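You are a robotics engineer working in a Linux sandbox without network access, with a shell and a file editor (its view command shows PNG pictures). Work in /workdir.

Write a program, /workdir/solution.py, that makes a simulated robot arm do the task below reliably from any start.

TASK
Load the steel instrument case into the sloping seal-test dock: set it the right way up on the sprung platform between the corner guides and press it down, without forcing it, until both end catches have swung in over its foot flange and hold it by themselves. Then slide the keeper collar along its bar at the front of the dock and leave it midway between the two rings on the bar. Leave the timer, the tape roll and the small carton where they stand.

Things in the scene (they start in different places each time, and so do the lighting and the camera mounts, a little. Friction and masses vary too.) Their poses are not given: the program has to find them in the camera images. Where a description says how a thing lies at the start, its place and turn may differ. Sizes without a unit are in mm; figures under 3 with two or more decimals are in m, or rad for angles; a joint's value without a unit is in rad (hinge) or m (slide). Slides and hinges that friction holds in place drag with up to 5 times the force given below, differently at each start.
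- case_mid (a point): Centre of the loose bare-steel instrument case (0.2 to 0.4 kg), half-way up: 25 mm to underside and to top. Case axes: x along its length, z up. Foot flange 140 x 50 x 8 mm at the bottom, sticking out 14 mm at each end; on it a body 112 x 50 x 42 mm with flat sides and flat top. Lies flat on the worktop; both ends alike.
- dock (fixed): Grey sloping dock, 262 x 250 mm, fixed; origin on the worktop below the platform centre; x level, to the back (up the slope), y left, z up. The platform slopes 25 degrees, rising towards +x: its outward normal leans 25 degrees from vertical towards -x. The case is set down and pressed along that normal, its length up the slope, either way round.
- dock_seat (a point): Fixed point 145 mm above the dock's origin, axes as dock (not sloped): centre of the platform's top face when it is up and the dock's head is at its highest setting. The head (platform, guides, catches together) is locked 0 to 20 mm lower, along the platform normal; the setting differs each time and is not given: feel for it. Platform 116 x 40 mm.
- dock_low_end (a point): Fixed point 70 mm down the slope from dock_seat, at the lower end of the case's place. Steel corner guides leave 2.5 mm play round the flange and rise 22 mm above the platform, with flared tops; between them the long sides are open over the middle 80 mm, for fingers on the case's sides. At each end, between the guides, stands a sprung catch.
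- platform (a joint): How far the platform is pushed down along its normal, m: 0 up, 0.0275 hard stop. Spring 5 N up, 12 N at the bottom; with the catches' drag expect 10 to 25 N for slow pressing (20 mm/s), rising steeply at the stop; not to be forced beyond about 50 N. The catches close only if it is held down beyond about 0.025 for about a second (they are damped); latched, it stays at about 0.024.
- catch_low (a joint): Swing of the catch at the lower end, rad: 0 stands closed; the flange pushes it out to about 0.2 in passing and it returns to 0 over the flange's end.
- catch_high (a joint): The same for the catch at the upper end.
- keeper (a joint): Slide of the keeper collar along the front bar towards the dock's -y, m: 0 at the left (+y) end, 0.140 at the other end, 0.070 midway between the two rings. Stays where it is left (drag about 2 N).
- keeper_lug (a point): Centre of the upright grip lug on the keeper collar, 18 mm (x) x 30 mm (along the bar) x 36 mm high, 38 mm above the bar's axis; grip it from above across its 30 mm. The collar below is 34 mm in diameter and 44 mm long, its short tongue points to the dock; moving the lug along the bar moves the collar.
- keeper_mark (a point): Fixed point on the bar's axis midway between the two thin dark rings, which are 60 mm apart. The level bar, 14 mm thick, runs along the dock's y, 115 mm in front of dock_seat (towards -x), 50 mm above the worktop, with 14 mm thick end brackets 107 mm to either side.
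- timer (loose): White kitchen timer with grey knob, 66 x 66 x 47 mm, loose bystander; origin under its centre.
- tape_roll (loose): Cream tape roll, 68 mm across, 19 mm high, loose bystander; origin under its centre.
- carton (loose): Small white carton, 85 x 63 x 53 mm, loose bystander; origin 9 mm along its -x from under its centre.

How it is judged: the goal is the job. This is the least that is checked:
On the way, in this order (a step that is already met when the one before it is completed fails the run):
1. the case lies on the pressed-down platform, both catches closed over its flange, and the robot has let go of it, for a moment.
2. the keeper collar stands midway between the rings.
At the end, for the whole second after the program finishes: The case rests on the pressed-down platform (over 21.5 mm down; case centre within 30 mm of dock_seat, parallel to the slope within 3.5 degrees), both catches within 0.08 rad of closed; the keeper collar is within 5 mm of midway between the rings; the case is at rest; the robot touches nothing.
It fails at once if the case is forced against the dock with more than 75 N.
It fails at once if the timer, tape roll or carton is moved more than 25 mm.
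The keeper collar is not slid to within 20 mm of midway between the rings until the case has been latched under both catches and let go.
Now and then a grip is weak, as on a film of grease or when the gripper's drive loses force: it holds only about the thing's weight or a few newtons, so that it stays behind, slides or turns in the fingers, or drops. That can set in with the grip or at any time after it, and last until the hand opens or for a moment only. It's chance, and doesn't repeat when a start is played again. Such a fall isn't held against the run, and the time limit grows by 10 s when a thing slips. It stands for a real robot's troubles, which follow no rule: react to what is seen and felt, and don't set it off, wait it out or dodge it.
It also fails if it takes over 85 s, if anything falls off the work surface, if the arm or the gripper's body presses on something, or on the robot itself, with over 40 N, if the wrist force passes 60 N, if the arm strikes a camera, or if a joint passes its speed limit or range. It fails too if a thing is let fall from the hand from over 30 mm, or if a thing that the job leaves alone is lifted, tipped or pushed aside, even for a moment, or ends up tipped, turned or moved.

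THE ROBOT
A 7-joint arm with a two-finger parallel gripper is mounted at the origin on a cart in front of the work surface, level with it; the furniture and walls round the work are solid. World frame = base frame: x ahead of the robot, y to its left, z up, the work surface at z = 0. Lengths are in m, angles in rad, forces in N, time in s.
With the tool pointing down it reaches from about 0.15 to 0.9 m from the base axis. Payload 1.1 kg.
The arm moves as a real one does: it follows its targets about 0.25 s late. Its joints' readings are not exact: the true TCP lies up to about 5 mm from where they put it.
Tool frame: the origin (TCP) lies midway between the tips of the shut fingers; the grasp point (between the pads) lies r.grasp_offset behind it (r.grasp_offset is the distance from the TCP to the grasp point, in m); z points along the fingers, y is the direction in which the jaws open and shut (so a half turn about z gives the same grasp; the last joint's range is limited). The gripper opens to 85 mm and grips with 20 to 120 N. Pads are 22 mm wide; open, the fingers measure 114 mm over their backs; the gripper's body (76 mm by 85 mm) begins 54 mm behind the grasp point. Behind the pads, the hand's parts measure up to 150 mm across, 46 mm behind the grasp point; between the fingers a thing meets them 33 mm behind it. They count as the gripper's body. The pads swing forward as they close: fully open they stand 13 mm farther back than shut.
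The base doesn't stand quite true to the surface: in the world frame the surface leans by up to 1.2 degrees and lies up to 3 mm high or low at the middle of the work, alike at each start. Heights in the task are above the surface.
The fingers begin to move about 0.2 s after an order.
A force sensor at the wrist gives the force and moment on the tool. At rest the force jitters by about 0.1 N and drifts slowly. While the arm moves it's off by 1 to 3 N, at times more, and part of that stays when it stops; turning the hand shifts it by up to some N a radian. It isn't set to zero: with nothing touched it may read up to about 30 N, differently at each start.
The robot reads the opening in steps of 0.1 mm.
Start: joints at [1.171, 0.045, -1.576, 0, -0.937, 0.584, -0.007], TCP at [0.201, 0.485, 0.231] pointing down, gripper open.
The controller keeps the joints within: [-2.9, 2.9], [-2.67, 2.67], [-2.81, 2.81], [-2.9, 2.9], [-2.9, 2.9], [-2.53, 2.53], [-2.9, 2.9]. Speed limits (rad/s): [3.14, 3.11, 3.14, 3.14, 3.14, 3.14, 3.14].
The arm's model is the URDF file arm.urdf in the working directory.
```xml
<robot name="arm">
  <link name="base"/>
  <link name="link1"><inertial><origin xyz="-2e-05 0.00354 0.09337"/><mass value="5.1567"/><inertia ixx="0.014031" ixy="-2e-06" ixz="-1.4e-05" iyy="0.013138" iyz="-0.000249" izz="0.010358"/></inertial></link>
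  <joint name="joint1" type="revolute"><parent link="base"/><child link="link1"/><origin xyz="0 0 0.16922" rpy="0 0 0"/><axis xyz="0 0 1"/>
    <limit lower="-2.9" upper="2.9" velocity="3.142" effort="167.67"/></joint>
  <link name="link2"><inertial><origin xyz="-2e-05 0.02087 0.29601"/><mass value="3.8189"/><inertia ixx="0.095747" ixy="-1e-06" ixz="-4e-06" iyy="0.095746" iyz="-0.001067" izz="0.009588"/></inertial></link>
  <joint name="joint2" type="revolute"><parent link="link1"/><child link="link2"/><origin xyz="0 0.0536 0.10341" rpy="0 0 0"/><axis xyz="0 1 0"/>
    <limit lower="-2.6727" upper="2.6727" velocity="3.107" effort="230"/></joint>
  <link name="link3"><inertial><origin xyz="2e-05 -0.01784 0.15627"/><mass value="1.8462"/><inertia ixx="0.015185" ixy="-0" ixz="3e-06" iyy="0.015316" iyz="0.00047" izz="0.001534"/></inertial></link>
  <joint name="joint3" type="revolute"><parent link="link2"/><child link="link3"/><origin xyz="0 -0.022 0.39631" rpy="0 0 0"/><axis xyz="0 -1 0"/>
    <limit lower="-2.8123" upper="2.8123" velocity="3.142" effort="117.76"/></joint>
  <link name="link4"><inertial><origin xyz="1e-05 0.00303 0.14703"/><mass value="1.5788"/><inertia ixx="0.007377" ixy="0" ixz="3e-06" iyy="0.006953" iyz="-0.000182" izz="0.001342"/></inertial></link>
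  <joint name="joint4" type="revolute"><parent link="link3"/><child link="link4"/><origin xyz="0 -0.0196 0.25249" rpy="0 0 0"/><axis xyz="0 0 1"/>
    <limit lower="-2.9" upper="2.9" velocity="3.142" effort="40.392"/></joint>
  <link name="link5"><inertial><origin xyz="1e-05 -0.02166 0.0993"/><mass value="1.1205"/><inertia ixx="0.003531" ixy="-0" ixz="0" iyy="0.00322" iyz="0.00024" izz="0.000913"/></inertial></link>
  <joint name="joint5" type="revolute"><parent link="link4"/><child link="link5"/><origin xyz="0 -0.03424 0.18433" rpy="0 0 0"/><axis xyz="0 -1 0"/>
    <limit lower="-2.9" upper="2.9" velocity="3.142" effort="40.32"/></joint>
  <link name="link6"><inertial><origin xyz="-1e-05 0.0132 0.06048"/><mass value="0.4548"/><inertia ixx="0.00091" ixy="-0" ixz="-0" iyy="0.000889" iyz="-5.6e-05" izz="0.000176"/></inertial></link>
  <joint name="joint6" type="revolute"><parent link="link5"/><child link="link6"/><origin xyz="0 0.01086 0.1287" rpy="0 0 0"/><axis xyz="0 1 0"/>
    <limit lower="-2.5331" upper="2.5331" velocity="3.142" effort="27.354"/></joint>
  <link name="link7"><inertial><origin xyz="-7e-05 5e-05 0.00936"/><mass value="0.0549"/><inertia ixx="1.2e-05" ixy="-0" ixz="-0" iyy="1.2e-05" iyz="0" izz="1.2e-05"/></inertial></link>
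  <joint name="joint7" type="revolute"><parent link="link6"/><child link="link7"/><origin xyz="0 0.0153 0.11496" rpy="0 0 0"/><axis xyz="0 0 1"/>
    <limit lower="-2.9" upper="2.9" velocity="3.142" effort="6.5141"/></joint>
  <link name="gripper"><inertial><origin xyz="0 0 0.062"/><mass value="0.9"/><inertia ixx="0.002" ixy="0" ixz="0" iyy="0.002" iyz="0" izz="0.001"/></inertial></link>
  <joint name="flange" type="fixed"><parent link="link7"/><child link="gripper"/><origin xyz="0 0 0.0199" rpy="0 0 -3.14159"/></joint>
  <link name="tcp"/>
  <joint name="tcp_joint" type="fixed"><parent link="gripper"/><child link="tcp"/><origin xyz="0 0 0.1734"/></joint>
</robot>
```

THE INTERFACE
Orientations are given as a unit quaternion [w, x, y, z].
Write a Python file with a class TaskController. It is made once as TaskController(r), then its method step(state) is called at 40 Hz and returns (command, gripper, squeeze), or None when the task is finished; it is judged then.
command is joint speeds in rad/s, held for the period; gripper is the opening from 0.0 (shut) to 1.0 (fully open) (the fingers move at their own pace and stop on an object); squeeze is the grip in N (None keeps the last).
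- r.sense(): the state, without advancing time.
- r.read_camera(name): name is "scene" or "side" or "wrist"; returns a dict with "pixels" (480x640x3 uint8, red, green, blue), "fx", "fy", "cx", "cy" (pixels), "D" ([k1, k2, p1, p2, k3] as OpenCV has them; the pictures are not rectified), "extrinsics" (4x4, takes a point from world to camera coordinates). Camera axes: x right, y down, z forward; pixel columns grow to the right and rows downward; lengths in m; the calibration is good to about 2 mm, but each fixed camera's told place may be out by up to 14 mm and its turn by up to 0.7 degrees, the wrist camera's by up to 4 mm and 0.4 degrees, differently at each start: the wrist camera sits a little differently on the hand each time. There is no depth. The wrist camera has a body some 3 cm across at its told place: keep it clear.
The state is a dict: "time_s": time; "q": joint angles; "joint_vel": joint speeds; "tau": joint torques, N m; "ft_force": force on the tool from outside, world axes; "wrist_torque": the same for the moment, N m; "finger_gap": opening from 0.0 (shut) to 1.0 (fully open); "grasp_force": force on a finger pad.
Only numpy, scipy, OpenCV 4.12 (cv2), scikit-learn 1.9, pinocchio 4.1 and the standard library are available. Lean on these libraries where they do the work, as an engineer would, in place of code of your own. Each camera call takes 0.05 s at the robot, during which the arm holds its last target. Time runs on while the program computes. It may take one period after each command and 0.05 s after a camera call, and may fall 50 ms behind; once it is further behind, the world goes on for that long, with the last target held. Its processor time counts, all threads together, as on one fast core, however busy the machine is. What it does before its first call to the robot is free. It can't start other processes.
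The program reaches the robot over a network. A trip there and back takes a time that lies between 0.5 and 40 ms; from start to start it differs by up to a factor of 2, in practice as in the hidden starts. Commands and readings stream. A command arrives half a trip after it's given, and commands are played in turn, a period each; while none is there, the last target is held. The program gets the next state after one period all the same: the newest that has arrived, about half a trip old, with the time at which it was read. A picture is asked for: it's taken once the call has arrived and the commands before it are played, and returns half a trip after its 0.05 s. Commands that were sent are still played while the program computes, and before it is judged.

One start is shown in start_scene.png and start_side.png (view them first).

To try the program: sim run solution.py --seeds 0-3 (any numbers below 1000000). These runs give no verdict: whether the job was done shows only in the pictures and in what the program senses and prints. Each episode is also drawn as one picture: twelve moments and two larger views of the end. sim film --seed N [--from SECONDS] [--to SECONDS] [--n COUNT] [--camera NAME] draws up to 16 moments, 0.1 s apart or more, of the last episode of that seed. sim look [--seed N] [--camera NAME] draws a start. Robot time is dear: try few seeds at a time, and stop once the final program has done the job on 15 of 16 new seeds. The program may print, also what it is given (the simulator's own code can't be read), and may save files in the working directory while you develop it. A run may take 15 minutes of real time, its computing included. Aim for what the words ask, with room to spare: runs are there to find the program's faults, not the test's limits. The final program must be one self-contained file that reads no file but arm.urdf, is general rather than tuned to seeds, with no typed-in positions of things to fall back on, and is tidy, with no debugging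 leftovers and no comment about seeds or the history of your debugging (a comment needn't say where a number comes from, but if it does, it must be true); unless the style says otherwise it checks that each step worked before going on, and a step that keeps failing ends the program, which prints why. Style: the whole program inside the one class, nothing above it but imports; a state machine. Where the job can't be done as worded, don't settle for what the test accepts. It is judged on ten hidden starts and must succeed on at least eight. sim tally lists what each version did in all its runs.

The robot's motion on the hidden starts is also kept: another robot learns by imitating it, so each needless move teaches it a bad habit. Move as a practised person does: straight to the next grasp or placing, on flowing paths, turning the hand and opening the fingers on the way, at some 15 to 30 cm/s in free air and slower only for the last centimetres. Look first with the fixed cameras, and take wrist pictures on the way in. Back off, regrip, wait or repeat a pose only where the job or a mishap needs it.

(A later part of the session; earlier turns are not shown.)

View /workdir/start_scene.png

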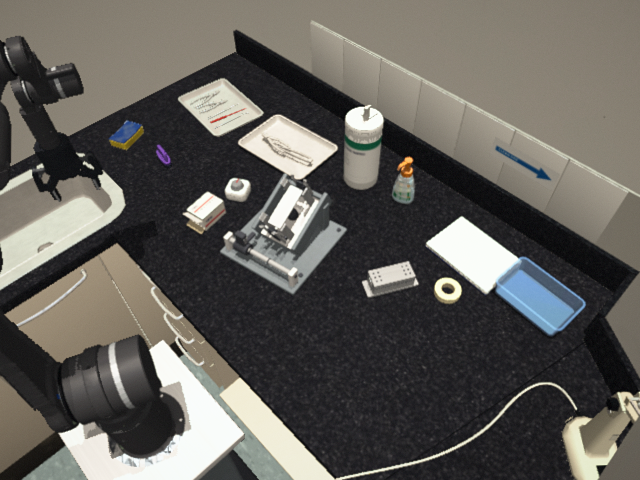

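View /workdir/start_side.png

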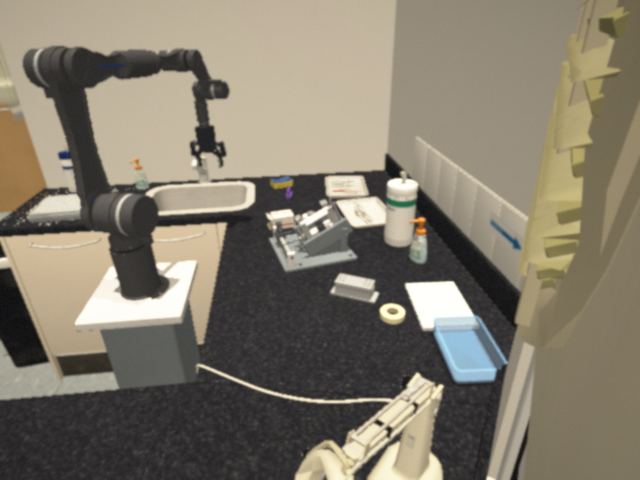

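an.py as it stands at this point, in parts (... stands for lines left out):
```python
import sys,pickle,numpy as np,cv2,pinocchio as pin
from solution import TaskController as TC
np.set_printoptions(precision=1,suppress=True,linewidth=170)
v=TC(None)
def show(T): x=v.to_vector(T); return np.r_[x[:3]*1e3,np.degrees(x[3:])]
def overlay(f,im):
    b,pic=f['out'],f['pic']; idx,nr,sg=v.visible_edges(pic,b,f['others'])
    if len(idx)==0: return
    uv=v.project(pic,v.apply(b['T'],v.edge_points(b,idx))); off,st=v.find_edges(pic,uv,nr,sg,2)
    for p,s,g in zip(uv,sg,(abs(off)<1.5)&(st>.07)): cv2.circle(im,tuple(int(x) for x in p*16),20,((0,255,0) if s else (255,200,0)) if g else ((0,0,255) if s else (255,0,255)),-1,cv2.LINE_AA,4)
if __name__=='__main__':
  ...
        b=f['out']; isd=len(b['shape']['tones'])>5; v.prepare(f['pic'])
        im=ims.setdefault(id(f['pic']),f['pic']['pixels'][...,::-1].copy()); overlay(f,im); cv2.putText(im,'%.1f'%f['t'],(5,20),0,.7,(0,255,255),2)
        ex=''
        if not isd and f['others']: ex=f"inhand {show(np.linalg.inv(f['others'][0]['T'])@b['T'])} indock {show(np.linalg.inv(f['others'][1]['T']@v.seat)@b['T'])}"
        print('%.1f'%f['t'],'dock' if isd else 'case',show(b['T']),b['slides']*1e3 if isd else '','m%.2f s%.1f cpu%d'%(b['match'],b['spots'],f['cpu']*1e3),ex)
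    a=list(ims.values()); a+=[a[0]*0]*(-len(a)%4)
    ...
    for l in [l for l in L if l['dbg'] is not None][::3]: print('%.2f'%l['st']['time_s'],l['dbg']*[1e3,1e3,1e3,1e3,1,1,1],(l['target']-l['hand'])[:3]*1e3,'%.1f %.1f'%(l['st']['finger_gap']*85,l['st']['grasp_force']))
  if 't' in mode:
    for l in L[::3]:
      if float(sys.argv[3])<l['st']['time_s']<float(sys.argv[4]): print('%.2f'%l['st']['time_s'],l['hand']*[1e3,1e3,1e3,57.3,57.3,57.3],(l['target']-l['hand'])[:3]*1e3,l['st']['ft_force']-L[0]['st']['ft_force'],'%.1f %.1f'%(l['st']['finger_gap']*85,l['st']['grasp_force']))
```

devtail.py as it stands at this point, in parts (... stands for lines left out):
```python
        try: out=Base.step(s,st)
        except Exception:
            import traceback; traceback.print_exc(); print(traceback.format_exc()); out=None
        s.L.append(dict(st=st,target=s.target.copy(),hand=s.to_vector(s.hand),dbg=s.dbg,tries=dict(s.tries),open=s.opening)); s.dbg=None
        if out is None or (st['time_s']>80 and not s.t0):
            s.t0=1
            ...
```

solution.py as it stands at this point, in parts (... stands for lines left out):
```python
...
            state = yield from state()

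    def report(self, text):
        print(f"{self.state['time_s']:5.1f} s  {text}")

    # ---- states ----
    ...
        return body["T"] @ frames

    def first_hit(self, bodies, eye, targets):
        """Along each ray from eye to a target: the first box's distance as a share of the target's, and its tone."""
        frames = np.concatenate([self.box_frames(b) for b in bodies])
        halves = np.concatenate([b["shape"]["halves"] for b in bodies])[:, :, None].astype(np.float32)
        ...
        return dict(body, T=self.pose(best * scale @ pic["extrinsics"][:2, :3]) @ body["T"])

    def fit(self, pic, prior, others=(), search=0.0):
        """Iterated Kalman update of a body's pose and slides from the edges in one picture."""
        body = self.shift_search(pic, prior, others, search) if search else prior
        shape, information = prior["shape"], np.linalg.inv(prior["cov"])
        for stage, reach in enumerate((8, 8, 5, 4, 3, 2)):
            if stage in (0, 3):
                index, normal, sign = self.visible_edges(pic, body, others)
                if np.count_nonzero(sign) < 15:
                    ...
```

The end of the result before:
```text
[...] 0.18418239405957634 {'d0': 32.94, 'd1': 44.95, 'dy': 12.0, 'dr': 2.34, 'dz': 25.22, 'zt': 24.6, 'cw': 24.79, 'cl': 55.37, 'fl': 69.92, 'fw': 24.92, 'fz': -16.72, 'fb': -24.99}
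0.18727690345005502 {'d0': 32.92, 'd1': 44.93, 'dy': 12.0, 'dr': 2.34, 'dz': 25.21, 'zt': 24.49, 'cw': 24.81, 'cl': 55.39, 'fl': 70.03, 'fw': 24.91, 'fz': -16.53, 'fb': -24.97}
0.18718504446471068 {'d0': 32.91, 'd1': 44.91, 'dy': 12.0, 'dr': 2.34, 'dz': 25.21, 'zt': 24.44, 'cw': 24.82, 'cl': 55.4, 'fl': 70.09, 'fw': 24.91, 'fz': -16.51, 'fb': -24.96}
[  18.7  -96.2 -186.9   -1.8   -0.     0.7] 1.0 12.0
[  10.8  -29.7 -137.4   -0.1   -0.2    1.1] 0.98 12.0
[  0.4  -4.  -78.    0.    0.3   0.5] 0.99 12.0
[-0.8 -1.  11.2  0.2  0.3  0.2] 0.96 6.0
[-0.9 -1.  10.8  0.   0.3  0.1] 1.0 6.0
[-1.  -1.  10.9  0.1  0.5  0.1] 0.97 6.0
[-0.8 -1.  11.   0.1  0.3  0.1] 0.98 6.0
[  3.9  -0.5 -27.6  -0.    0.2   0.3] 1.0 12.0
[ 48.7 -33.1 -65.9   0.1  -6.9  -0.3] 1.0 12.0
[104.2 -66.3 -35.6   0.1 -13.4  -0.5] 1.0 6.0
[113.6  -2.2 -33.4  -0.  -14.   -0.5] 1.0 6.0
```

```bash
cd /workdir; cat > solution.py <<'E'
import itertools

import cv2
import numpy as np
import pinocchio as pin


class TaskController:
    """Latches the instrument case in the sloping dock, then centres the keeper collar.

    A state machine: each state is a generator that yields once per control period and returns the next state.

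        survey > reach_case > grip_case > carry > press > reach_keeper > slide_keeper > check_keeper

    Mishaps lead through put_back, recoil, find_case and tip_case back into that chain.

    The hand frame is the tool frame turned half round its x axis, so that z points up the fingers.
    A "body" is a dict: a shape made of boxes, its pose T, two slides (the dock's head and keeper), a covariance.
    """

    DT = 0.025
    MAX_TRIES = 5
    UP = np.array([0.0, 0.0, 1.0])
    STROKE = 0.085              # full opening of the fingers
    CASE_HALF = 0.025           # from the case's centre to its top, bottom and sides
    LUG_WIDTH = 0.030
    GUIDE_HEIGHT = 0.022
    PLATFORM_TRAVEL = 0.0275
    SLOPE = np.radians(25.0)
    WORKTOP, DARK, PAINT, STEEL = 0.1, 0.2, 0.65, 0.8       # rough brightness of the materials
    DOTS = np.array([(x, y, 25.2) for x in (33, 45) for y in (-12, 0, 12)])     # on each end of the lid, mm
    PLAN_CORNER, PLAN_CELL, PLAN_SIZE = np.array([0.15, -0.7]), 0.005, (170, 260)

    def __init__(self, r):
        cv2.setNumThreads(1)
        self.r = r
        self.model = pin.buildModelFromUrdf("arm.urdf")
        self.data = self.model.createData()
        self.tcp = self.model.getFrameId("tcp")
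        self.seat = self.pose((0, 0, 0.145), pitch=-self.SLOPE)
        self.slide_axes = np.array([[0, 0, 0], self.seat[:3, 2], [0, 1, 0]])
        self.dock_shape, self.case_shape = self.build_dock(), self.build_case()
        self.dot_orders = np.array(list(itertools.permutations(range(6))))
        self.opening, self.squeeze = self.STROKE, None
        self.q = None               # joint targets sent so far
        self.speed = 0.0            # along the present path
        self.held = None            # the case's pose in the hand, as last seen
        self.off_centre = 0.0       # sideways error of the wrist camera's told place
        self.tries = {}
        self.machine = self.run()

    def step(self, state):
        self.state = state
        self.hand = self.forward(state["q"])
        self.gap = state["finger_gap"] * self.STROKE
        if self.q is None:
            self.q, self.posture = state["q"].copy(), state["q"].copy()
            self.target = self.to_vector(self.hand)
            self.force, self.free_force = state["ft_force"].copy(), state["ft_force"].copy()
        self.force += 0.5 * (state["ft_force"] - self.force)
        if next(self.machine, "finished") == "finished":
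            return None
        return self.joint_speeds(), self.opening / self.STROKE, self.squeeze

    def run(self):
        state = self.survey
        while state:
            name = state.__name__
            self.tries[name] = self.tries.get(name, 0) + 1
            if self.tries[name] > self.MAX_TRIES:
                self.report(f"giving up: {name} has been tried {self.MAX_TRIES} times")
                return
            state = yield from state()

    def report(self, text, then=None):
        print(f"{self.state['time_s']:5.1f} s  {text}")
        return then

    # ---------------------------------------------------------------- states: the job

    def survey(self):
        """Find the dock and the case with a fixed camera."""
        pic = self.picture("scene" if self.tries["survey"] % 2 else "side")
        self.mount = self.r.read_camera("wrist")["extrinsics"] @ self.hand
        self.clutter = self.plan_view(pic)
        dock = self.locate(pic, self.body(self.dock_shape, np.eye(4), (-0.01, 0.07)), np.arange(-72, 73, 12))
        case = self.locate(pic, self.body(self.case_shape, self.pose(self.CASE_HALF * self.UP)), np.arange(0, 180, 15))
        yield
        if dock["match"] < 0.55 or case["match"] < 0.45:
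            return self.report("dock or case not recognised", self.survey)
        self.dock, self.case = self.roughly(dock), self.roughly(case)
        return self.reach_case

    def reach_case(self):
        """Go to the case, correcting the aim from wrist pictures on the way in."""
        centre = self.case["T"][:3, 3]
        easy_yaw = (self.to_vector(self.dock["T"])[3] + np.arctan2(centre[1], centre[0])) / 2
        if np.cos(self.to_vector(self.case["T"])[3] - easy_yaw) < 0:
            self.case = dict(self.case, T=self.case["T"] @ self.pose(yaw=np.pi))
        turns = [self.pose(roll=k * np.pi / 2) for k in range(4)]
        upward = max(turns, key=lambda turn: (self.case["T"] @ turn)[2, 2])
        self.upright = upward is turns[0]
        grasp = upward @ self.pose((0, 0, -0.013 if self.upright else 0.006))
        axis = (self.case["T"] @ grasp)[:3, 2]
        away = self.target[:3] - (self.case["T"] @ grasp)[:3, 3]
        far = min(np.linalg.norm(np.cross(away, axis)) / 0.2, 1.0)

        def look():
            pic, hand = self.wrist_picture()
            self.dock = self.track(pic, self.dock, [hand, self.case])
            self.case = self.track(pic, self.case, [hand, self.dock], 4 if self.upright else 0)
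            if self.doubt(self.case) > 0.005 and np.linalg.norm(self.hand[:3, 3] - centre) < 0.12:
                return self.report("the case is not where it was expected", self.find_case)

        self.opening = 0.07
        mishap = yield from self.travel(
            lambda: self.case["T"] @ grasp, lead=far * np.r_[-0.5 * away[:2], max(0.27 - self.target[2], 0)],
            tail=far * max(0.28 - centre[2], 0.05) * 0.8 * axis, arrive=np.clip(away @ axis, 0.045, 0.06) * axis,
            looks=(0.5, 0.26, 0.17, 0.10), look=look)
        return mishap or self.grip_case

    def grip_case(self):
        yield from self.close_fingers(70.0)
        if abs(self.gap - 2 * self.CASE_HALF) > 0.005:
            return self.report("missed the case", self.find_case)
        self.picked = self.case["T"]
        self.held = np.linalg.inv(self.hand) @ self.picked
        self.held[1, 3] = self.off_centre
        if not self.upright:
            return self.tip_case
        if not self.look_at_held():
            return self.report("cannot see the case in the hand", self.find_case)
        self.gripped, self.off_centre = self.held, self.held[1, 3]
        aside, height, tilt = self.place_in_dock(self.picked)
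        return self.press if aside < 0.006 and height < 0.005 and tilt < 0.07 else self.carry

    def carry(self):
        """Bring the case to just above the guides, watching it and the dock through the wrist camera."""
        normal = (self.dock["T"] @ self.seat)[:3, 2]
        far = min(self.place_in_dock(self.hand @ self.held)[0] / 0.15, 1.0)

        def goal():
            return self.over_seat(self.dock["slides"][0] + self.GUIDE_HEIGHT + 0.008)

        def look():
            if not self.look_at_held():
                return self.report("cannot see the case in the hand", self.put_back)
            shift, turn = self.slip()
            here = (self.hand @ self.held)[:3, 3]
            dock_nearer = np.linalg.norm(here - goal()[:3, 3]) < np.linalg.norm(here - self.picked[:3, 3])
            if turn > 0.35 or (shift > 0.004 or turn > 0.07) and not dock_nearer and far > 0.5:
                return self.report("the case is slipping in the fingers", self.put_back)

        mishap = yield from self.travel(
            goal, leave=0.04 * self.hand[:3, 2], lead=far * max(0.26 - self.target[2], 0.02) * self.UP,
            tail=far * 0.08 * normal, arrive=0.025 * normal, end_speed=0.04,
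            looks=(-0.015, -0.08, 0.16, 0.09, 0.045), look=look, watch=self.check_hold)
        if not mishap and self.doubt(self.dock) > 0.005:
            return self.report("the dock was not seen well enough", self.carry)
        return mishap or self.press

    def press(self):
        """Feed the case between the guides, yielding sideways, and hold the platform on its stop."""
        slope = self.dock["T"] @ self.seat
        head = self.dock["slides"][0]
        height = self.height_of_case(self.pose(self.target[:3], *self.target[3:]))
        across, zero, self.gripped = np.zeros(2), self.free_force.copy(), self.held
        push, on_stop, blocked, touched, checked = 21.0, 0.0, 0.0, False, False
        self.speed = 0.0
        while on_stop < 1.2:
            force, actual = (self.force - zero) @ slope[:3, :3], self.height_of_case(self.hand)
            if actual > head + self.GUIDE_HEIGHT + 0.004 and np.linalg.norm(force) < 5:
                zero += 0.2 * (self.force - zero)
            if not touched and force[2] > 3.5 and abs(actual - head) < 0.004:
                touched, head = True, (head + actual + 0.001) / 2
            to_go = actual - (head - self.PLATFORM_TRAVEL)
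            if 0.004 < to_go < 0.02:
                push = np.clip(force[2] + 6, push, 30.0)
            on_stop = on_stop + self.DT if to_go < 0.0035 and force[2] > push - 3 else 0.0
            blocked = blocked + self.DT if to_go >= 0.0035 and force[2] > 26 else 0.0
            if self.check_hold():
                return self.find_case
            if blocked > 1.5 or np.linalg.norm(force) > 45:
                return self.report("the case jams on the way in", self.recoil)
            if to_go < 0.021 and not checked:
                checked = True
                if self.look_at_held() and self.slip()[0] > 0.004:
                    return self.report("the case slides up between the fingers", self.find_case)
            if to_go < -0.005:
                return self.report("no stop felt: the fingers slide on the case", self.find_case)
            if height > head - self.PLATFORM_TRAVEL - 0.0005:
                rate = np.clip(0.003 * (32 - force[2]), -0.03, 0.04 if height > head else 0.02)
            else:
                rate = np.clip(0.0004 * (push - force[2]), -0.01, 0.005)
            height -= rate * self.DT
            across += self.give_way(force[:2])
            self.target = self.to_vector(self.over_seat(height, across))
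            yield
        self.dock = dict(self.dock, slides=np.array([actual + self.PLATFORM_TRAVEL, self.dock["slides"][1]]))
        self.case = dict(self.case, T=self.hand @ self.held @ self.pose((0, 0, 0.0035)))
        self.target = self.to_vector(self.over_seat(actual + 0.001, across))
        yield from self.open_fingers(0.064)
        return self.reach_keeper

    def reach_keeper(self):
        """Leave the case, see that it stays latched, and come down over the keeper's lug."""
        normal = (self.dock["T"] @ self.seat)[:3, 2]
        from_case = np.linalg.norm(self.target[:3] - self.case["T"][:3, 3]) < 0.04
        far = min(np.linalg.norm((self.target[:3] - self.at_lug(self.dock["slides"][1])[:3, 3])[:2]) / 0.12, 1.0)
        self.opening = 0.062
        mishap = yield from self.travel(
            lambda: self.at_lug(self.dock["slides"][1]), leave=0.045 * normal * from_case, lead=far * 0.04 * normal,
            tail=far * 0.08 * self.UP, arrive=0.04 * self.UP, looks=(-0.02, 0.09), look=self.look_at_dock)
        return mishap or self.slide_keeper

    def slide_keeper(self):
        """Slide the lug until the measured hand, rather than its target, stands at the mark."""
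        zero, dock = self.force.copy(), self.dock["T"]
        yield from self.close_fingers(30.0)
        if abs(self.gap - self.LUG_WIDTH) > 0.006:
            return self.report("missed the keeper's lug", self.check_keeper)
        y, side, gap = self.dock["slides"][1], np.sign(self.dock["slides"][1]), self.gap
        offset, rate = np.zeros(3), 0.0
        for _ in range(round(6.0 / self.DT)):
            force = (self.force - zero) @ dock[:3, :3]
            hand_y = (np.linalg.inv(dock) @ self.hand)[1, 3] + self.off_centre
            # The lug trails the hand by the arm's flex and by however far the fingers are forced open.
            lug_y = hand_y + 0.0001 * force[1] + side * max(self.gap - gap, 0) / 2
            if side * lug_y < 0.0008 or np.linalg.norm(force) > 40:
                break
            rate = min(rate + 0.6 * self.DT, 0.12, 1.7 * abs(lug_y) + 0.002)
            y -= side * rate * self.DT
            offset += self.give_way(force * [1, 0, 1])
            self.target = self.to_vector(self.pose(dock[:3, :3] @ offset) @ self.at_lug(y))
            yield
        self.target = self.to_vector(self.pose(dock[:3, :3] @ offset) @ self.at_lug(hand_y))
        self.dock = dict(self.dock, slides=np.array([self.dock["slides"][0], lug_y]))
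        return self.check_keeper

    def check_keeper(self):
        """Let go, lift clear and look at the result."""
        yield from self.open_fingers(max(0.055, self.gap + 0.01))
        mishap = yield from self.shift(0.06 * self.UP)
        mishap = mishap or self.look_at_dock()
        if mishap:
            return mishap
        miss = self.dock["slides"][1]
        if abs(miss) > 0.0028:
            return self.report(f"the keeper stands {1e3 * miss:+.1f} mm from the mark", self.reach_keeper)
        self.report(f"done: case latched, keeper {1e3 * miss:+.1f} mm from the mark")

    # ---------------------------------------------------------------- states: mishaps

    def put_back(self):
        """Set a slipping case down where it was picked up."""
        turned = self.slip()[1] > 0.6
        spare = 0.04 if turned else 0.005
        goal = self.pose(spare * self.UP) @ self.picked @ np.linalg.inv(self.gripped if turned else self.held)
        away = self.target[:3] - goal[:3, 3]
        mishap = yield from self.travel(lambda: goal, tail=max(away[2], 0) * self.UP, end_speed=0.03,
                                        watch=self.check_hold)
        if not mishap:
            yield from self.lower(spare + 0.005)
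            self.case = dict(self.case, T=self.picked)
        return mishap or self.find_case

    def recoil(self):
        """Back away from an unexpected contact."""
        self.target, self.speed = self.to_vector(self.hand), 0.0
        yield from self.shift(0.025 * self.hand[:3, 2], guarded=False)
        return self.carry if self.held is not None and self.upright else self.find_case

    def find_case(self):
        """Let go and look for the case, from here first and then from higher up."""
        self.speed = 0.0
        yield from self.open_fingers(0.07)
        inside = self.apply(np.linalg.inv(self.hand), self.case["T"][:3, 3])
        if np.linalg.norm(inside) < 0.045:
            yield from self.shift((inside[2] + 0.04) * self.hand[:3, 2], guarded=False)
        here, dock = self.to_vector(self.hand), self.to_vector(self.dock["T"])
        views = [self.pose((*xy, 0.3), dock[3], -0.15) for xy in (here[:2], dock[:2] - [0.06, 0])]
        for view in (None, *views):
            if view is not None:
                yield from self.travel(lambda: view, lead=max(0.3 - self.target[2], 0) * self.UP, guarded=False)
            yield from self.wait(0.35)
            pic, hand = self.wrist_picture()
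            self.dock = self.track(pic, self.dock, [hand])
            case = self.find_by_dots(pic, [hand, self.dock])
            if not case and view is not None:
                case = self.find_on_worktop(pic) or self.find_on_worktop(self.picture("scene"))
            if case:
                self.case = case
                return self.reach_keeper if self.latched() else self.reach_case
        self.report("giving up: the case cannot be found")

    def tip_case(self):
        """Turn a case that has fallen over by a quarter: stand it on an edge past its balance and let go."""
        side = -1.0 if self.held[1, 2] < 0 else 1.0
        xy, roll = self.free_place(), side * np.radians(55)
        height = self.CASE_HALF * (abs(np.sin(roll)) + np.cos(roll)) + self.dock["T"][2, 3]
        rest = self.pose((*xy, height + 0.012), np.arctan2(xy[1], xy[0]) - side * np.pi / 2, 0, roll)
        goal = rest @ self.pose(-self.held[:3, 3])
        rise = 0.25 if self.apply(np.linalg.inv(self.dock["T"]), self.picked[:3, 3])[1] > -0.2 else 0.06
        mishap = yield from self.travel(lambda: goal, leave=0.07 * self.UP, lead=rise * self.UP, tail=rise * self.UP,
                                        arrive=0.06 * self.UP, top_speed=0.22, end_speed=0.02, watch=self.check_hold)
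        if mishap:
            return mishap
        yield from self.lower(0.024)
        yield from self.open_fingers(0.058)
        view = self.pose((*xy, 0.2), self.to_vector(goal)[3] / 2)
        mishap = yield from self.travel(lambda: view, leave=0.05 * goal[:3, 2], lead=0.06 * self.UP, top_speed=0.22)
        return mishap or self.find_case

    # ---------------------------------------------------------------- checks and places

    def check_hold(self):
        if self.gap < 2 * self.CASE_HALF - 0.008:
            return self.report("the case has left the fingers", self.find_case)

    def slip(self):
        """How far the case has shifted and turned in the fingers."""
        change = np.linalg.inv(self.gripped) @ self.held
        return np.linalg.norm(change[:3, 3]), np.linalg.norm(pin.log3(change[:3, :3]))

    def place_in_dock(self, T):
        """A case's distance from the platform's axis, its height over the raised platform, and its tilt."""
        local = np.linalg.inv(self.dock["T"] @ self.seat) @ T
        tilt = np.arccos(min(local[2, 2], abs(local[0, 0]), 1.0))
        return np.linalg.norm(local[:2, 3]), local[2, 3] - self.CASE_HALF - self.dock["slides"][0], tilt

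    def latched(self):
        aside, height, tilt = self.place_in_dock(self.case["T"])
        return aside < 0.01 and -0.034 < height < -0.018 and tilt < 0.075

    def height_of_case(self, hand):
        """Height of the held case's underside over dock_seat, along the platform's normal."""
        return self.place_in_dock(hand @ self.held)[1] + self.dock["slides"][0]

    def over_seat(self, height, across=(0, 0)):
        """The hand pose that holds the case's underside at this height over dock_seat."""
        return self.dock["T"] @ self.seat @ self.pose((*across, height + self.CASE_HALF)) @ np.linalg.inv(self.held)

    def at_lug(self, y):
        """The hand pose that grips the lug at this place on the bar, leaning away from the guides."""
        return self.dock["T"] @ self.pose((-0.115, y - self.off_centre, 0.092), pitch=-0.2) @ self.pose((0, 0, -0.013))

    def free_place(self):
        """A roomy spot on the worktop, within easy reach and near the hand."""
        empty = (cv2.medianBlur(self.clutter, 3) < 0.45).astype(np.uint8)
        room = cv2.distanceTransform(empty, cv2.DIST_L2, 5) * self.PLAN_CELL
        xy = self.plan_points()[..., :2]
        merit = (np.minimum(room, 0.16) - 0.15 * np.linalg.norm(xy - self.hand[:2, 3], axis=2)
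                 - np.maximum(np.abs(np.linalg.norm(xy, axis=2) - 0.58) - 0.06, 0))
        return xy[np.unravel_index(merit.argmax(), merit.shape)]

    # ---------------------------------------------------------------- motion

    @staticmethod
    def pose(xyz=(0, 0, 0), yaw=0.0, pitch=0.0, roll=0.0):
        T = np.eye(4)
        T[:3, :3] = pin.rpy.rpyToMatrix(float(roll), float(pitch), float(yaw))
        T[:3, 3] = xyz
        return T

    @staticmethod
    def to_vector(T):
        """x, y, z, yaw, pitch, roll."""
        return np.r_[T[:3, 3], pin.rpy.matrixToRpy(T[:3, :3])[::-1]]

    @staticmethod
    def apply(T, points):
        return points @ T[:3, :3].T + T[:3, 3]

    def forward(self, q):
        pin.framesForwardKinematics(self.model, self.data, q)
        return self.data.oMf[self.tcp].homogeneous * [1, -1, -1, 1]

    def joint_speeds(self):
        """Inverse kinematics to the hand's target; in fast moves the spare joint drifts to the start posture."""
        goal, q = self.pose(self.target[:3], *self.target[3:]), self.q.copy()
        for relax in (0.01 * min(self.speed / 0.2, 1), 0, 0):
            T = self.forward(q)
            error = np.r_[goal[:3, 3] - T[:3, 3], pin.log3(goal[:3, :3] @ T[:3, :3].T)]
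            J = pin.computeFrameJacobian(self.model, self.data, q, self.tcp, pin.LOCAL_WORLD_ALIGNED)
            pull = relax * (self.posture - q) * [0, 1, 1, 1, 1, 1, 0]
            q += pull + J.T @ np.linalg.solve(J @ J.T + 1e-5 * np.eye(6), error - J @ pull)
        q = np.clip(q, self.model.lowerPositionLimit + 0.05, self.model.upperPositionLimit - 0.05)
        speeds = (q - self.q) / self.DT
        speeds /= max(1.0, np.abs(speeds).max() / 2.3)
        self.q += speeds * self.DT
        return speeds

    @staticmethod
    def route(start, goal, leave, lead, tail, arrive):
        """Straight by `leave`, along a Bezier curve with handles `lead` and `tail`, straight in from `arrive`."""
        a, b = start[:3] + leave, goal[:3] + arrive
        u = np.linspace(0, 1, 41)[:, None]
        curve = (1 - u) ** 3 * a + 3 * u * (1 - u) ** 2 * (a + lead) + 3 * u * u * (1 - u) * (b + tail) + u ** 3 * b
        along = np.r_[0, np.cumsum(np.linalg.norm(np.diff(curve, axis=0), axis=1) + 1e-9)][:, None]
        turned = np.clip(along / along[-1] / 0.85, 0, 1)
        angles = start[3:] + (goal[3:] - start[3:]) * turned ** 2 * (3 - 2 * turned)
        return np.vstack([start, np.c_[curve, angles], goal])

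    def travel(self, goal, leave=0, lead=0, tail=0, arrive=0, top_speed=0.3, end_speed=0.0,
               looks=(), look=None, watch=None, guarded=True):
        """Follow a route to goal(), which may change on the way; returns the state to go to after a mishap.

        look() is called at the distances in `looks`: before the end if positive, after the start if negative.
        """
        start, aim, progress = self.target.copy(), self.to_vector(goal()), 0.0
        while True:
            aim += 0.2 * (self.to_vector(goal()) - aim)
            points = self.route(start, aim, leave, lead, tail, arrive)
            knots = np.arange(len(points))
            steps = np.diff(points, axis=0) * [1, 1, 1, 0.15, 0.15, 0.15]
            length = np.r_[0, np.cumsum(np.linalg.norm(steps, axis=1) + 1e-9)]
            done = np.interp(progress, knots, length)
            left = length[-1] - done
            self.speed = min(top_speed, self.speed + 0.7 * self.DT, np.sqrt(end_speed ** 2 + 0.5 * left) + 0.002)
            progress = np.interp(done + self.speed * self.DT, length, knots)
            self.target = np.array([np.interp(progress, knots, column) for column in points.T])
            yield
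            surprise = np.linalg.norm(self.force - self.free_force)
            if guarded and done > 0.06 and surprise > 18:
                return self.report("unexpected contact", self.recoil)
            if done > 0.06 and surprise < 10:
                self.free_force += 0.08 * (self.force - self.free_force)
            behind = np.linalg.norm(self.hand[:3, 3] - self.target[:3])
            later = [d for d in looks if (left + behind > d if d > 0 else done - behind < -d)]
            mishap = watch and watch()
            if not mishap and len(later) < len(looks):
                looks, mishap = later, look()
            if mishap or progress >= knots[-1]:
                self.speed = 0.0 if mishap else end_speed
                return mishap

    def shift(self, by, guarded=True):
        goal = self.pose(self.target[:3] + by, *self.target[3:])
        return (yield from self.travel(lambda: goal, guarded=guarded))

    def lower(self, depth):
        """Go down slowly until something is touched."""
        floor, self.speed = self.target[2] - depth, 0.0
        while self.target[2] > floor and self.force[2] - self.free_force[2] < 5:
            self.target[2] -= 0.02 * self.DT
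            yield
        self.target[2] = max(self.target[2], self.hand[2, 3] - 0.002)

    def give_way(self, force):
        """One period's retreat from a sideways force."""
        return self.DT * np.clip(0.0004 * (force - np.clip(force, -3, 3)), -0.008, 0.008)

    def wait(self, seconds):
        for _ in range(round(seconds / self.DT)):
            yield

    def close_fingers(self, squeeze):
        self.opening, self.squeeze = 0.0, squeeze
        gaps = [self.gap]
        while len(gaps) < 60 and not (len(gaps) > 12 and gaps[0] - gaps[-1] > 0.002 and gaps[-3] - gaps[-1] < 0.0003):
            yield
            gaps.append(self.gap)

    def open_fingers(self, opening):
        self.opening, self.held = min(opening, self.STROKE), None
        for _ in range(60):
            yield
            if self.gap > self.opening - 0.007:
                return

    # ---------------------------------------------------------------- looking

    def picture(self, name):
        pic = self.r.read_camera(name)
        pic["grey"] = cv2.cvtColor(pic["pixels"], cv2.COLOR_RGB2GRAY)
        pic["log"] = cv2.log(cv2.GaussianBlur(pic["grey"].astype(np.float32), (5, 5), 0.8) + 40)
        pic["eye"] = np.linalg.inv(pic["extrinsics"])[:3, 3]
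        return pic

    def wrist_picture(self):
        """A wrist picture, and the hand as it stood when that was taken."""
        pic = self.picture("wrist")
        return pic, self.body(self.build_hand(), np.linalg.inv(pic["extrinsics"]) @ self.mount)

    def look_at_held(self):
        """Measure the case's pose in the hand, and the dock's; tells whether the case was seen."""
        pic, hand = self.wrist_picture()
        prior = dict(self.case, T=hand["T"] @ self.held, cov=self.spread(0.004, 0.004, 0.02, 0.02))
        case = self.fit(pic, prior, [hand, self.dock], 0.007)
        if case["spots"] < 4.5 or case["match"] < 0.7:
            case = self.find_by_dots(pic, [hand, self.dock])
        if not case:
            return False
        self.case, self.held = case, np.linalg.inv(hand["T"]) @ case["T"]
        self.dock = self.track(pic, self.dock, [hand, case])
        return True

    def look_at_dock(self):
        """Measure the dock, the keeper and the docked case; returns the state to go to if it isn't latched."""
        pic, hand = self.wrist_picture()
        self.dock = self.track(pic, self.dock, [hand, self.case])
        self.find_keeper(pic, [hand, self.case])
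        case = self.fit(pic, dict(self.case, cov=self.spread(0.003, 0.004, 0.015, 0.02)), [hand, self.dock], 0.005)
        if case["spots"] < 4.5 or case["match"] < 0.7:
            case = self.find_by_dots(pic, [hand, self.dock])
        self.case = case or self.case
        if not case or not self.latched():
            return self.report("the case is not latched", self.find_case)

    def track(self, pic, body, others, spots=0):
        """The body updated from a wrist picture if enough of it is recognised there."""
        prior = dict(body, cov=body["cov"] + self.spread(0.0015, 0.0015, 0.003, 0.003, 0.0003))
        for guess in (prior, self.roughly(body)):
            doubt = self.doubt(guess)
            seen = self.fit(pic, guess, others, 2.5 * doubt if doubt > 0.004 else 0.0)
            if seen["edges"] < 40:
                break
            if seen["match"] > 0.65 and seen["spots"] >= spots:
                return seen
        return body

    def find_keeper(self, pic, others):
        """Search along the bar for the dark collar."""
        index, normal, sign = self.visible_edges(pic, self.dock, others)
        pick = (self.dock_shape["slide"][index] == 2) & (np.abs(self.dock_shape["out"][index, 1]) > 0.5) & (sign != 0)
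        if np.count_nonzero(pick) < 8:
            return
        head, keeper = self.dock["slides"]
        ys = np.arange(-0.07, 0.075, 0.0003)
        local = self.edge_points(self.dock, index[pick]) + (ys - keeper)[:, None, None] * self.slide_axes[2]
        uv, across = self.project(pic, self.apply(self.dock["T"], local)), 1.5 * normal[pick] * sign[pick, None]
        score = np.tanh((self.sample(pic["log"], uv + across) - self.sample(pic["log"], uv - across)) / 0.4).mean(1)
        if score.max() > 0.25:
            self.dock = dict(self.dock, slides=np.array([head, ys[score.argmax()]]))

    def find_by_dots(self, pic, others):
        """The case in any pose that shows one of the groups of six dots on its lid, or None."""
        params = cv2.SimpleBlobDetector_Params()
        params.minThreshold, params.maxThreshold, params.thresholdStep = 40, 230, 12
        params.minArea, params.maxArea, params.minDistBetweenBlobs, params.minConvexity = 7, 900, 4, 0.85
        blobs = cv2.SimpleBlobDetector_create(params).detect(pic["grey"])
        if len(blobs) < 6:
            return None
        centres, sizes = np.array([b.pt for b in blobs]), np.array([b.size for b in blobs])
        apart = np.linalg.norm(centres[:, None] - centres, axis=2)
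        grid = np.c_[self.DOTS[:, :2], np.ones(6)]
        off_grid = np.eye(6) - grid @ np.linalg.pinv(grid)
        K = np.array([[pic["fx"], 0, pic["cx"]], [0, pic["fy"], pic["cy"]], [0, 0, 1]])
        found = []
        for group in np.unique(np.sort(apart.argsort(1)[:, :6]), axis=0):
            if apart[np.ix_(group, group)].max() > 10 * sizes[group].min():
                continue
            orders = centres[group][self.dot_orders]
            for uv in orders[np.linalg.norm(off_grid @ orders, axis=(1, 2)) < 0.35 * sizes[group].mean()]:
                _, turns, moves, _ = cv2.solvePnPGeneric(self.DOTS * 1e-3, uv, K, pic["D"], flags=cv2.SOLVEPNP_IPPE)
                for turn, move in zip(turns, moves):
                    T = np.linalg.inv(pic["extrinsics"]) @ pin.SE3(pin.exp3(turn.ravel()), move.ravel()).homogeneous
                    if T[:3, 2] @ (pic["eye"] - T[:3, 3]) > 0:
                        guess = dict(self.case, T=T, cov=self.spread(0.01, 0.02, 0.2, 0.05))
                        found.append(self.fit(pic, guess, others))
        found = [case for case in found if case["spots"] >= 4.5 and case["match"] > 0.7]
        if not found:
            return None
        case = max(found, key=lambda b: b["cover"] + 0.02 * b["spots"])
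        return dict(case, T=case["T"] @ self.pose(yaw=np.pi)) if case["T"][:3, 0] @ self.hand[:3, 0] < 0 else case

    def find_on_worktop(self, pic):
        """The case standing on the worktop upright, on its side or upside down, or None."""
        height = self.CASE_HALF + self.dock["T"][2, 3]
        found = [self.locate(pic, self.body(self.case_shape, self.pose(height * self.UP, roll=roll)),
                             np.arange(0, span, 15), [self.dock])
                 for roll, span in ((0, 180), (np.pi / 2, 360), (np.pi, 180))]
        case = max(found, key=lambda b: b["match"] * b["outline"] + 0.01 * b["spots"])
        return self.roughly(case) if case["match"] > 0.7 and case["outline"] > 0.55 else None

    def plan_points(self):
        xs, ys = np.meshgrid(*map(np.arange, self.PLAN_SIZE))
        return np.dstack([self.PLAN_CORNER + np.dstack([xs, ys]) * self.PLAN_CELL, 0 * xs])

    def plan_view(self, pic):
        """The picture laid out on the worktop: 0 where that is bare, 1 under bright things, 0.5 out of view."""
        uv = self.project(pic, self.plan_points())
        plan, in_view = self.sample(pic["log"], uv), (np.abs(uv - [320, 240]) < [320, 240]).all(2)
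        bright = np.clip((plan - np.percentile(plan[in_view], 35) - 0.15) / 0.25, 0, 1)
        return np.where(in_view, bright, 0.5).astype(np.float32)

    def locate(self, pic, body, yaws, others=()):
        """Search the worktop for a body's bright silhouette at the given yaws (degrees), then fit its edges."""
        shape, eye, cell = body["shape"], pic["eye"], self.PLAN_CELL
        signs = np.array(list(itertools.product((-1, 1), repeat=3)))
        corners = np.array([self.apply(F, signs * half) for F, half in zip(self.box_frames(body), shape["halves"])])
        n = int((np.linalg.norm(corners, axis=2).max() * 1.3 + 0.03) / cell)
        plan = cv2.copyMakeBorder(self.plan_view(pic), n, n, n, n, cv2.BORDER_CONSTANT, value=0.5)

        def template(xy, yaw):
            p = self.apply(self.pose((*xy, 0), np.radians(yaw)), corners)
            cast = eye[:2] + (p[..., :2] - eye[:2]) * eye[2] / (eye[2] - np.maximum(p[..., 2:], 0))
            inside = np.zeros((2 * n + 1, 2 * n + 1), np.uint8)
            for hull in (((cast - xy) / cell + n) * 16).astype(np.int32):
                cv2.fillConvexPoly(inside, cv2.convexHull(hull), 1, shift=4)
            rim = cv2.dilate(inside, np.ones((7, 7))) - inside
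            return (inside / inside.sum() - rim / rim.sum()).astype(np.float32)

        def scores(area, xy, turns):
            maps = np.array([cv2.matchTemplate(area, template(xy, turn), cv2.TM_CCORR) for turn in turns])
            return maps.max(0), turns[maps.argmax(0)]

        forward = pic["extrinsics"][2, :3]
        score, yaw = scores(plan, eye[:2] - forward[:2] * eye[2] / forward[2], yaws)
        found = []
        for _ in range(3):
            peak = np.unravel_index(score.argmax(), score.shape)
            row, col = np.clip(peak, 5, np.array(score.shape) - 6)
            near, turn = scores(plan[row - 5:row + 2 * n + 6, col - 5:col + 2 * n + 6],
                                self.PLAN_CORNER + cell * np.array([col, row]), yaw[peak] + np.arange(-12, 13, 4))
            i, j = np.unravel_index(near.argmax(), near.shape)
            place = self.pose((*(self.PLAN_CORNER + cell * np.array([col + j - 5, row + i - 5])), 0),
                              np.radians(turn[i, j]))
            found.append(dict(self.fit(pic, dict(body, T=place @ body["T"]), others), outline=near.max()))
            cv2.circle(score, (int(col), int(row)), 14, -1, -1)
        return max(found, key=lambda b: b["match"] * b["outline"])

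    # ---------------------------------------------------------------- fitting shapes to edges

    def body(self, shape, T, slides=(0.0, 0.0)):
        return dict(shape=shape, T=T, slides=np.array(slides), cov=self.spread(0.01, 0.002, 0.005, 0.1, 0.005, T))

    @staticmethod
    def spread(level, height, tilt, turn, slide=0.001, T=np.eye(4)):
        """Covariance in a body's own axes; with its pose T given, level and height refer to the world."""
        axes = np.eye(8)
        axes[:3, :3] = axes[3:6, 3:6] = T[:3, :3]
        return axes.T @ np.diag(np.array([level, level, height, tilt, tilt, turn, slide, slide]) ** 2) @ axes

    def roughly(self, body):
        return dict(body, cov=self.spread(0.015, 0.006, 0.012, 0.04, 0.006, body["T"]))

    @staticmethod
    def doubt(body):
        return np.sqrt(np.diag(body["cov"])[:3].max())

    def fit(self, pic, prior, others=(), search=0.0):
        """Iterated Kalman update of a body's pose and slides from the edges in one picture.

        Adds: edges (how many clear ones should be in view), match (the share of those found),
        cover (the same for all edges) and spots (the number of dots or bolts found).
        """
        body = self.shift_search(pic, prior, others, search) if search else prior
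        shape, information = prior["shape"], np.linalg.inv(prior["cov"])
        for stage, reach in enumerate((8, 8, 5, 4, 3, 2)):
            if stage in (0, 3):
                index, normal, sign = self.visible_edges(pic, body, others)
                if np.count_nonzero(sign) < 15:
                    return dict(prior, edges=0, match=0.0, cover=0.0, spots=0.0)
            T, local = body["T"], self.edge_points(body, index)
            points = self.apply(T, local)
            offset, strength = self.find_edges(pic, self.project(pic, points), normal, sign, reach)
            p = self.apply(pic["extrinsics"], points)
            pull = np.c_[normal, -(normal * p[:, :2]).sum(1) / p[:, 2]] * pic["fx"] / p[:, 2:]
            pull = pull @ (pic["extrinsics"] @ T)[:3, :3]
            J = np.c_[pull, np.cross(local, pull),
                      (pull @ self.slide_axes[1:].T) * (shape["slide"][index, None] == [1, 2])]
            trust = 0.3 * np.clip(strength / 0.15, 0, 1) ** 2 * np.where(sign != 0, 1, 0.4 if stage > 1 else 0)
            moved = np.linalg.inv(prior["T"]) @ T
            drift = np.r_[moved[:3, 3], pin.log3(moved[:3, :3]), body["slides"] - prior["slides"]]
            step = np.zeros(8)
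            for _ in range(3):
                weight = trust / (1 + ((offset - J @ step) / (0.3 * reach)) ** 2)
                H = (J.T * weight) @ J + information
                step = np.linalg.solve(H, (J.T * weight) @ offset - information @ drift)
            body = dict(body, T=T @ pin.exp6(step[:6]).homogeneous, slides=body["slides"] + step[6:])
        good = (np.abs(offset - J @ step) < 1.5) & (strength > 0.07)
        return dict(body, cov=np.linalg.inv(H), edges=np.count_nonzero(sign), match=good[sign != 0].mean(),
                    cover=good.mean(), spots=good[shape["spot"][index]].sum() / 8)

    def shift_search(self, pic, body, others, radius):
        """The body moved across the line of sight, by at most radius, to where its outline fits best."""
        index, normal, sign = self.visible_edges(pic, body, others)
        pick = np.flatnonzero(sign)
        if len(pick) < 10:
            return body
        pick = pick[::1 + len(pick) // 120]
        points = self.apply(body["T"], self.edge_points(body, index[pick]))
        uv, across = self.project(pic, points), 2.0 * normal[pick] * sign[pick, None]
        scale = self.apply(pic["extrinsics"], points)[:, 2].mean() / pic["fx"]
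        span = np.linspace(-1, 1, 2 * int(min(radius / scale / 2.5, 16)) + 3) * radius / scale
        shifts = np.stack(np.meshgrid(span, span), -1).reshape(-1, 1, 2)
        slope = self.sample(pic["log"], uv + across + shifts) - self.sample(pic["log"], uv - across + shifts)
        best = shifts[np.clip(slope, -0.2, 0.5).mean(1).argmax(), 0]
        return dict(body, T=self.pose(best * scale @ pic["extrinsics"][:2, :3]) @ body["T"])

    def find_edges(self, pic, uv, normal, sign, reach):
        """Offset in pixels along each normal to the best edge nearby, and that edge's strength."""
        steps = np.arange(-reach - 2, reach + 3)
        profile = self.sample(pic["log"], uv[:, None] + normal[:, None] * steps[:, None])
        slope = profile[:, 2:] - profile[:, :-2]
        slope = np.where(sign[:, None] != 0, slope * sign[:, None], np.abs(slope))
        left, mid, right = slope[:, :-2], slope[:, 1:-1], slope[:, 2:]
        score = np.minimum(mid, 0.3) * ((mid >= left) & (mid > right)) * (1 - 0.5 * (steps[2:-2] / reach) ** 2)
        best = np.arange(len(uv)), score.argmax(1)
        bend = np.minimum(left[best] - 2 * mid[best] + right[best], -1e-6)
        return steps[2:-2][best[1]] + np.clip(0.5 * (left[best] - right[best]) / bend, -0.5, 0.5), score[best]

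    def visible_edges(self, pic, body, others):
        """The outline samples in view: indices, outward image normals, expected contrast signs (0: either)."""
        shape, T = body["shape"], body["T"]
        local = self.edge_points(body, slice(None))
        view = self.apply(np.linalg.inv(T), pic["eye"]) - local
        uv = self.project(pic, self.apply(T, local))
        outline = (view * shape["face_a"]).sum(1) * (view * shape["face_b"]).sum(1) < 0
        index = np.flatnonzero(outline & (np.abs(uv - [320, 240]) < [314, 234]).all(1))
        local, view, uv = local[index], view[index], uv[index]
        out = np.cross(view, shape["along"][index])
        out *= (np.sign((out * shape["out"][index]).sum(1)) / np.linalg.norm(out, axis=1))[:, None]
        beside = self.apply(T, local + 0.001 * out)
        depth, behind = self.first_hit([body, *others], pic["eye"], beside)
        drop = (depth - 1) * np.linalg.norm(view, axis=1)
        contrast = behind - shape["tone"][index]
        sign = np.where(np.abs(contrast) > 0.3, np.sign(contrast), 0)
        keep = (drop > -0.002) & ((sign != 0) | (drop > 0.006) & (shape["tone"][index] > self.DARK))
        tangent = self.project(pic, self.apply(T, local + 0.001 * shape["along"][index])) - uv
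        normal = tangent[:, ::-1] * [1, -1]
        normal *= (np.sign((normal * (self.project(pic, beside) - uv)).sum(1))
                   / (np.linalg.norm(normal, axis=1) + 1e-9))[:, None]
        return index[keep], normal[keep], sign[keep]

    def first_hit(self, bodies, eye, targets):
        """Along each ray from eye to a target: the first box's distance as a share of the target's, and its tone."""
        frames = np.concatenate([self.box_frames(b) for b in bodies])
        halves = np.concatenate([b["shape"]["halves"] for b in bodies])[:, :, None].astype(np.float32)
        tones = np.concatenate([b["shape"]["tones"] for b in bodies])
        to_box = frames[:, :3, :3].transpose(0, 2, 1)
        start = (to_box @ (eye - frames[:, :3, 3])[:, :, None]).astype(np.float32)
        inverse = 1 / ((to_box @ (targets - eye).T).astype(np.float32) + 1e-12)
        middle, reach = -start * inverse, halves * np.abs(inverse)
        near, far = (middle - reach).max(1), (middle + reach).min(1)
        near[(near > far) | (near < 0)] = np.inf
        depth = near.min(0)
        return depth, np.where(np.isfinite(depth), tones[near.argmin(0)], self.WORKTOP)

    def project(self, pic, points):
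        p = self.apply(pic["extrinsics"], points)
        n = p[..., :2] / np.maximum(p[..., 2:], 1e-3)
        r2 = np.minimum((n * n).sum(-1, keepdims=True), 2.0)
        k1, k2, _, _, k3 = pic["D"]
        return n * (1 + r2 * (k1 + r2 * (k2 + r2 * k3))) * [pic["fx"], pic["fy"]] + [pic["cx"], pic["cy"]]

    @staticmethod
    def sample(image, uv):
        return cv2.remap(image, uv.astype(np.float32), None, cv2.INTER_LINEAR, borderMode=cv2.BORDER_REPLICATE)

    def slide_offsets(self, body):
        return self.slide_axes * np.r_[0, body["slides"]][:, None]

    def edge_points(self, body, index):
        shape = body["shape"]
        return shape["point"][index] + self.slide_offsets(body)[shape["slide"][index]]

    def box_frames(self, body):
        frames = body["shape"]["frames"].copy()
        frames[:, :3, 3] += self.slide_offsets(body)[body["shape"]["slides"]]
        return body["T"] @ frames

    # ---------------------------------------------------------------- shapes, in mm

    def build_shape(self, boxes, spots=(), pitch=6.0):
        """Sample the edges of boxes and of dark round spots (x, y, z, radius).

        A box is (frame, x range, y range, z range, tone, edges, slide). Its edges are "all", "top" or None if
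        it only hides things; slide is 0 if it is fixed, 1 on the dock's head and 2 on the keeper.
        """
        frames, halves, rows = [], [], []
        for frame, xs, ys, zs, tone, edges, slide in boxes:
            span = np.sort([xs, ys, zs], axis=1) * 1e-3
            half = (span[:, 1] - span[:, 0]) / 2
            F = frame @ self.pose(span.mean(1))
            frames.append(F)
            halves.append(half)
            for (k, i, j), si, sj in itertools.product(((0, 1, 2), (1, 0, 2), (2, 0, 1)), (1, -1), (1, -1)):
                if edges is None or (edges == "top" and (k == 2 or sj < 0)):
                    continue
                a, b, along = si * F[:3, i], sj * F[:3, j], F[:3, k]
                n = max(1, int(2e3 * half[k] / pitch))
                for u in ((np.arange(n) + 0.5) / n * 2 - 1) * max(half[k] - 0.002, 0):
                    p = F[:3, 3] + a * half[i] + b * half[j] + along * u
                    rows.append(np.r_[p, along, a + b, a, b, tone, slide, 0])
        for (x, y, z, radius), angle in itertools.product(spots, np.arange(8) * np.pi / 4):
            out = np.array([np.cos(angle), np.sin(angle), 0])
            p = (np.array([x, y, z]) + radius * out) * 1e-3
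            rows.append(np.r_[p, np.cross(self.UP, out), out, self.UP, -self.UP, self.DARK, 0, 1])
        rows = np.array(rows).reshape(-1, 18)
        return dict(frames=np.array(frames), halves=np.array(halves), tones=np.array([b[4] for b in boxes]),
                    slides=np.array([b[6] for b in boxes]), point=rows[:, 0:3], along=rows[:, 3:6], out=rows[:, 6:9],
                    face_a=rows[:, 9:12], face_b=rows[:, 12:15], tone=rows[:, 15], slide=rows[:, 16].astype(int),
                    spot=rows[:, 17] > 0)

    def build_dock(self):
        flat, slope, dark, paint, steel = np.eye(4), self.seat, self.DARK, self.PAINT, self.STEEL
        boxes = [(flat, (-142, 120), (-125, 125), (1.5, 8.5), paint, "all", 0),         # base plate
                 (flat, (-121, -109), (-100, 100), (44, 56), steel, None, 0),           # bar
                 (slope, (84, 96), (-60, 60), (-85, -60), paint, None, 0),              # rear tie
                 (slope, (-58, 58), (-20, 20), (-6, 0), steel, "top", 1),               # platform
                 (slope, (-85, 85), (-58, 58), (-66, -58), steel, None, 1),             # head plate
                 (flat, (-124, -106), (-15, 15), (67, 99), dark, "top", 2)]             # lug
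        boxes += [(flat, (x, x + 8), (-22, 22), (40, top), dark, "top", 2)              # collar
                  for x, top in ((-131, 61), (-123, 66), (-115, 66), (-107, 61))]
        boxes += [(flat, (-99, -64), (-6.3, 6.3), (46, 54), dark, "top", 2)]            # tongue
        for s in (-1, 1):
            boxes += [(slope, (-88, 88), (60.5 * s, 71.7 * s), (-130, -47), paint, "top", 0),   # cheek
                      (flat, (-60, 80), (60 * s, 72 * s), (8, 60), paint, None, 0),             # cheek's foot
                      (flat, (-127.5, -102.5), (100 * s, 114 * s), (8, 63), steel, "top", 0),   # bracket
                      (flat, (-118, -112), (28.5 * s, 31.5 * s), (56, 57), dark, "top", 0),     # ring
                      (slope, (68 * s, 78 * s), (-10, 10), (-58, 4), dark, None, 1)]            # catch
            for t in (-1, 1):
                boxes += [(slope, (41 * s, 65 * s), (27.5 * t, 36 * t), (-58, 22), steel, None, 1),     # guides
                          (slope, (72.5 * s, 82 * s), (15 * t, 25 * t), (-58, 22), steel, None, 1)]
        bolts = [(x, y, 12, 6) for x in (-84.3, 100.8) for y in (-108, 108)]
        return self.build_shape(boxes, bolts, 8.0)

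    def build_case(self):
        boxes = [(np.eye(4), (-70, 70), (-24.9, 24.9), (-25, -17), self.STEEL, "all", 0),
                 (np.eye(4), (-55.4, 55.4), (-24.8, 24.8), (-17, 24.5), self.STEEL, "all", 0)]
        return self.build_shape(boxes, [(s * x, y, z, 2.33) for s in (-1, 1) for x, y, z in self.DOTS], 5.0)

    def build_hand(self):
        flat, half, tip = np.eye(4), 500 * self.gap, 13 * (self.gap / self.STROKE) ** 2 - 2
        boxes = [(flat, (-38, 38), (-45, 45), (98, 150), self.DARK, None, 0)]
        for s in (-1, 1):
            boxes += [(flat, (-13, 13), (half * s, (half + 14) * s), (tip, 66), self.DARK, None, 0),
                      (flat, (-17, 17), ((half - 5) * s, 78 * s), (64, 120), self.DARK, None, 0)]
        return self.build_shape(boxes)
E
sed -i 's/s.L.append(dict(st=st/s.L.append(dict(fz=s.force-s.free_force,st=st/; s/for f in s.F: f\[.pic.\].pop(.log.,None)/for f in s.F: f["pic"].pop("log",None); f["pic"].pop("grey",None)/' devtail.py
python - <<'E'
s=open('an.py').read()
s=s.replace("v=TC(None)","""v=TC(None)
class R:
    def __init__(s,p): s.p=p
    def read_camera(s,n): return s.p
def prep(p): v.r=R(p); return v.picture('x')
v.prepare=prep""")
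s=s.replace("l['st']['ft_force']-L[0]['st']['ft_force']","l['fz']")
s=s.replace("ex=''","ex=''").replace("if not isd and f['others']:","if not isd and len(f['others'])>1:")
open('an.py','w').write(s)
E
cat > t2.py <<'E'
from an import *
import time
p0=pickle.load(open('d/p_0.pkl','rb'))['scene']; a=[]
for i in [1,2,3,4]+list(range(6,18)):
    im=cv2.imread(f'pics/look_{i}.png'); pic=prep(dict(p0,pixels=im[...,::-1].copy())); t=time.time()
    d=v.locate(pic,v.body(v.dock_shape,np.eye(4),(-.01,.07)),np.arange(-72,73,12)); c=v.locate(pic,v.body(v.case_shape,v.pose((0,0,.025))),np.arange(0,180,15))
    print(i,show(d['T'])[[0,1,3]],'%.2f %.2f'%(d['match'],d['outline']),show(c['T'])[[0,1,3]],'%.2f %.2f'%(c['match'],c['outline']),'%.2f'%(time.time()-t))
    for b in(d,c): overlay(dict(out=b,pic=pic,others=[]),im)
    a.append(im[120:460,150:550])
cv2.imwrite('m.png',np.vstack([np.hstack(a[i:i+4]) for i in range(0,16,4)]))
# dots + keeper on logged pictures
L,F,M=pickle.load(open('d/r_0.pkl','rb'))
for f in F:
    if not f['others']: continue
    b=f['out']; pic=prep(f['pic']); v.hand=f['others'][0]['T']
    if len(b['shape']['tones'])<5:
        v.case=dict(b,shape=v.case_shape); t=time.time(); c=v.find_by_dots(pic,f['others']); print('%.1f'%f['t'],c and (show(np.linalg.inv(b['T'])@c['T']),round(c['match'],2),c['spots']),'%.3f'%(time.time()-t))
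    else:
        v.dock=dict(b,shape=v.dock_shape,slides=np.array([-.01,.066 if f['t']<14 else 0])); v.find_keeper(pic,f['others']); print('  keeper',v.dock['slides']*1e3)
E
OMP_NUM_THREADS=1 python t2.py
```

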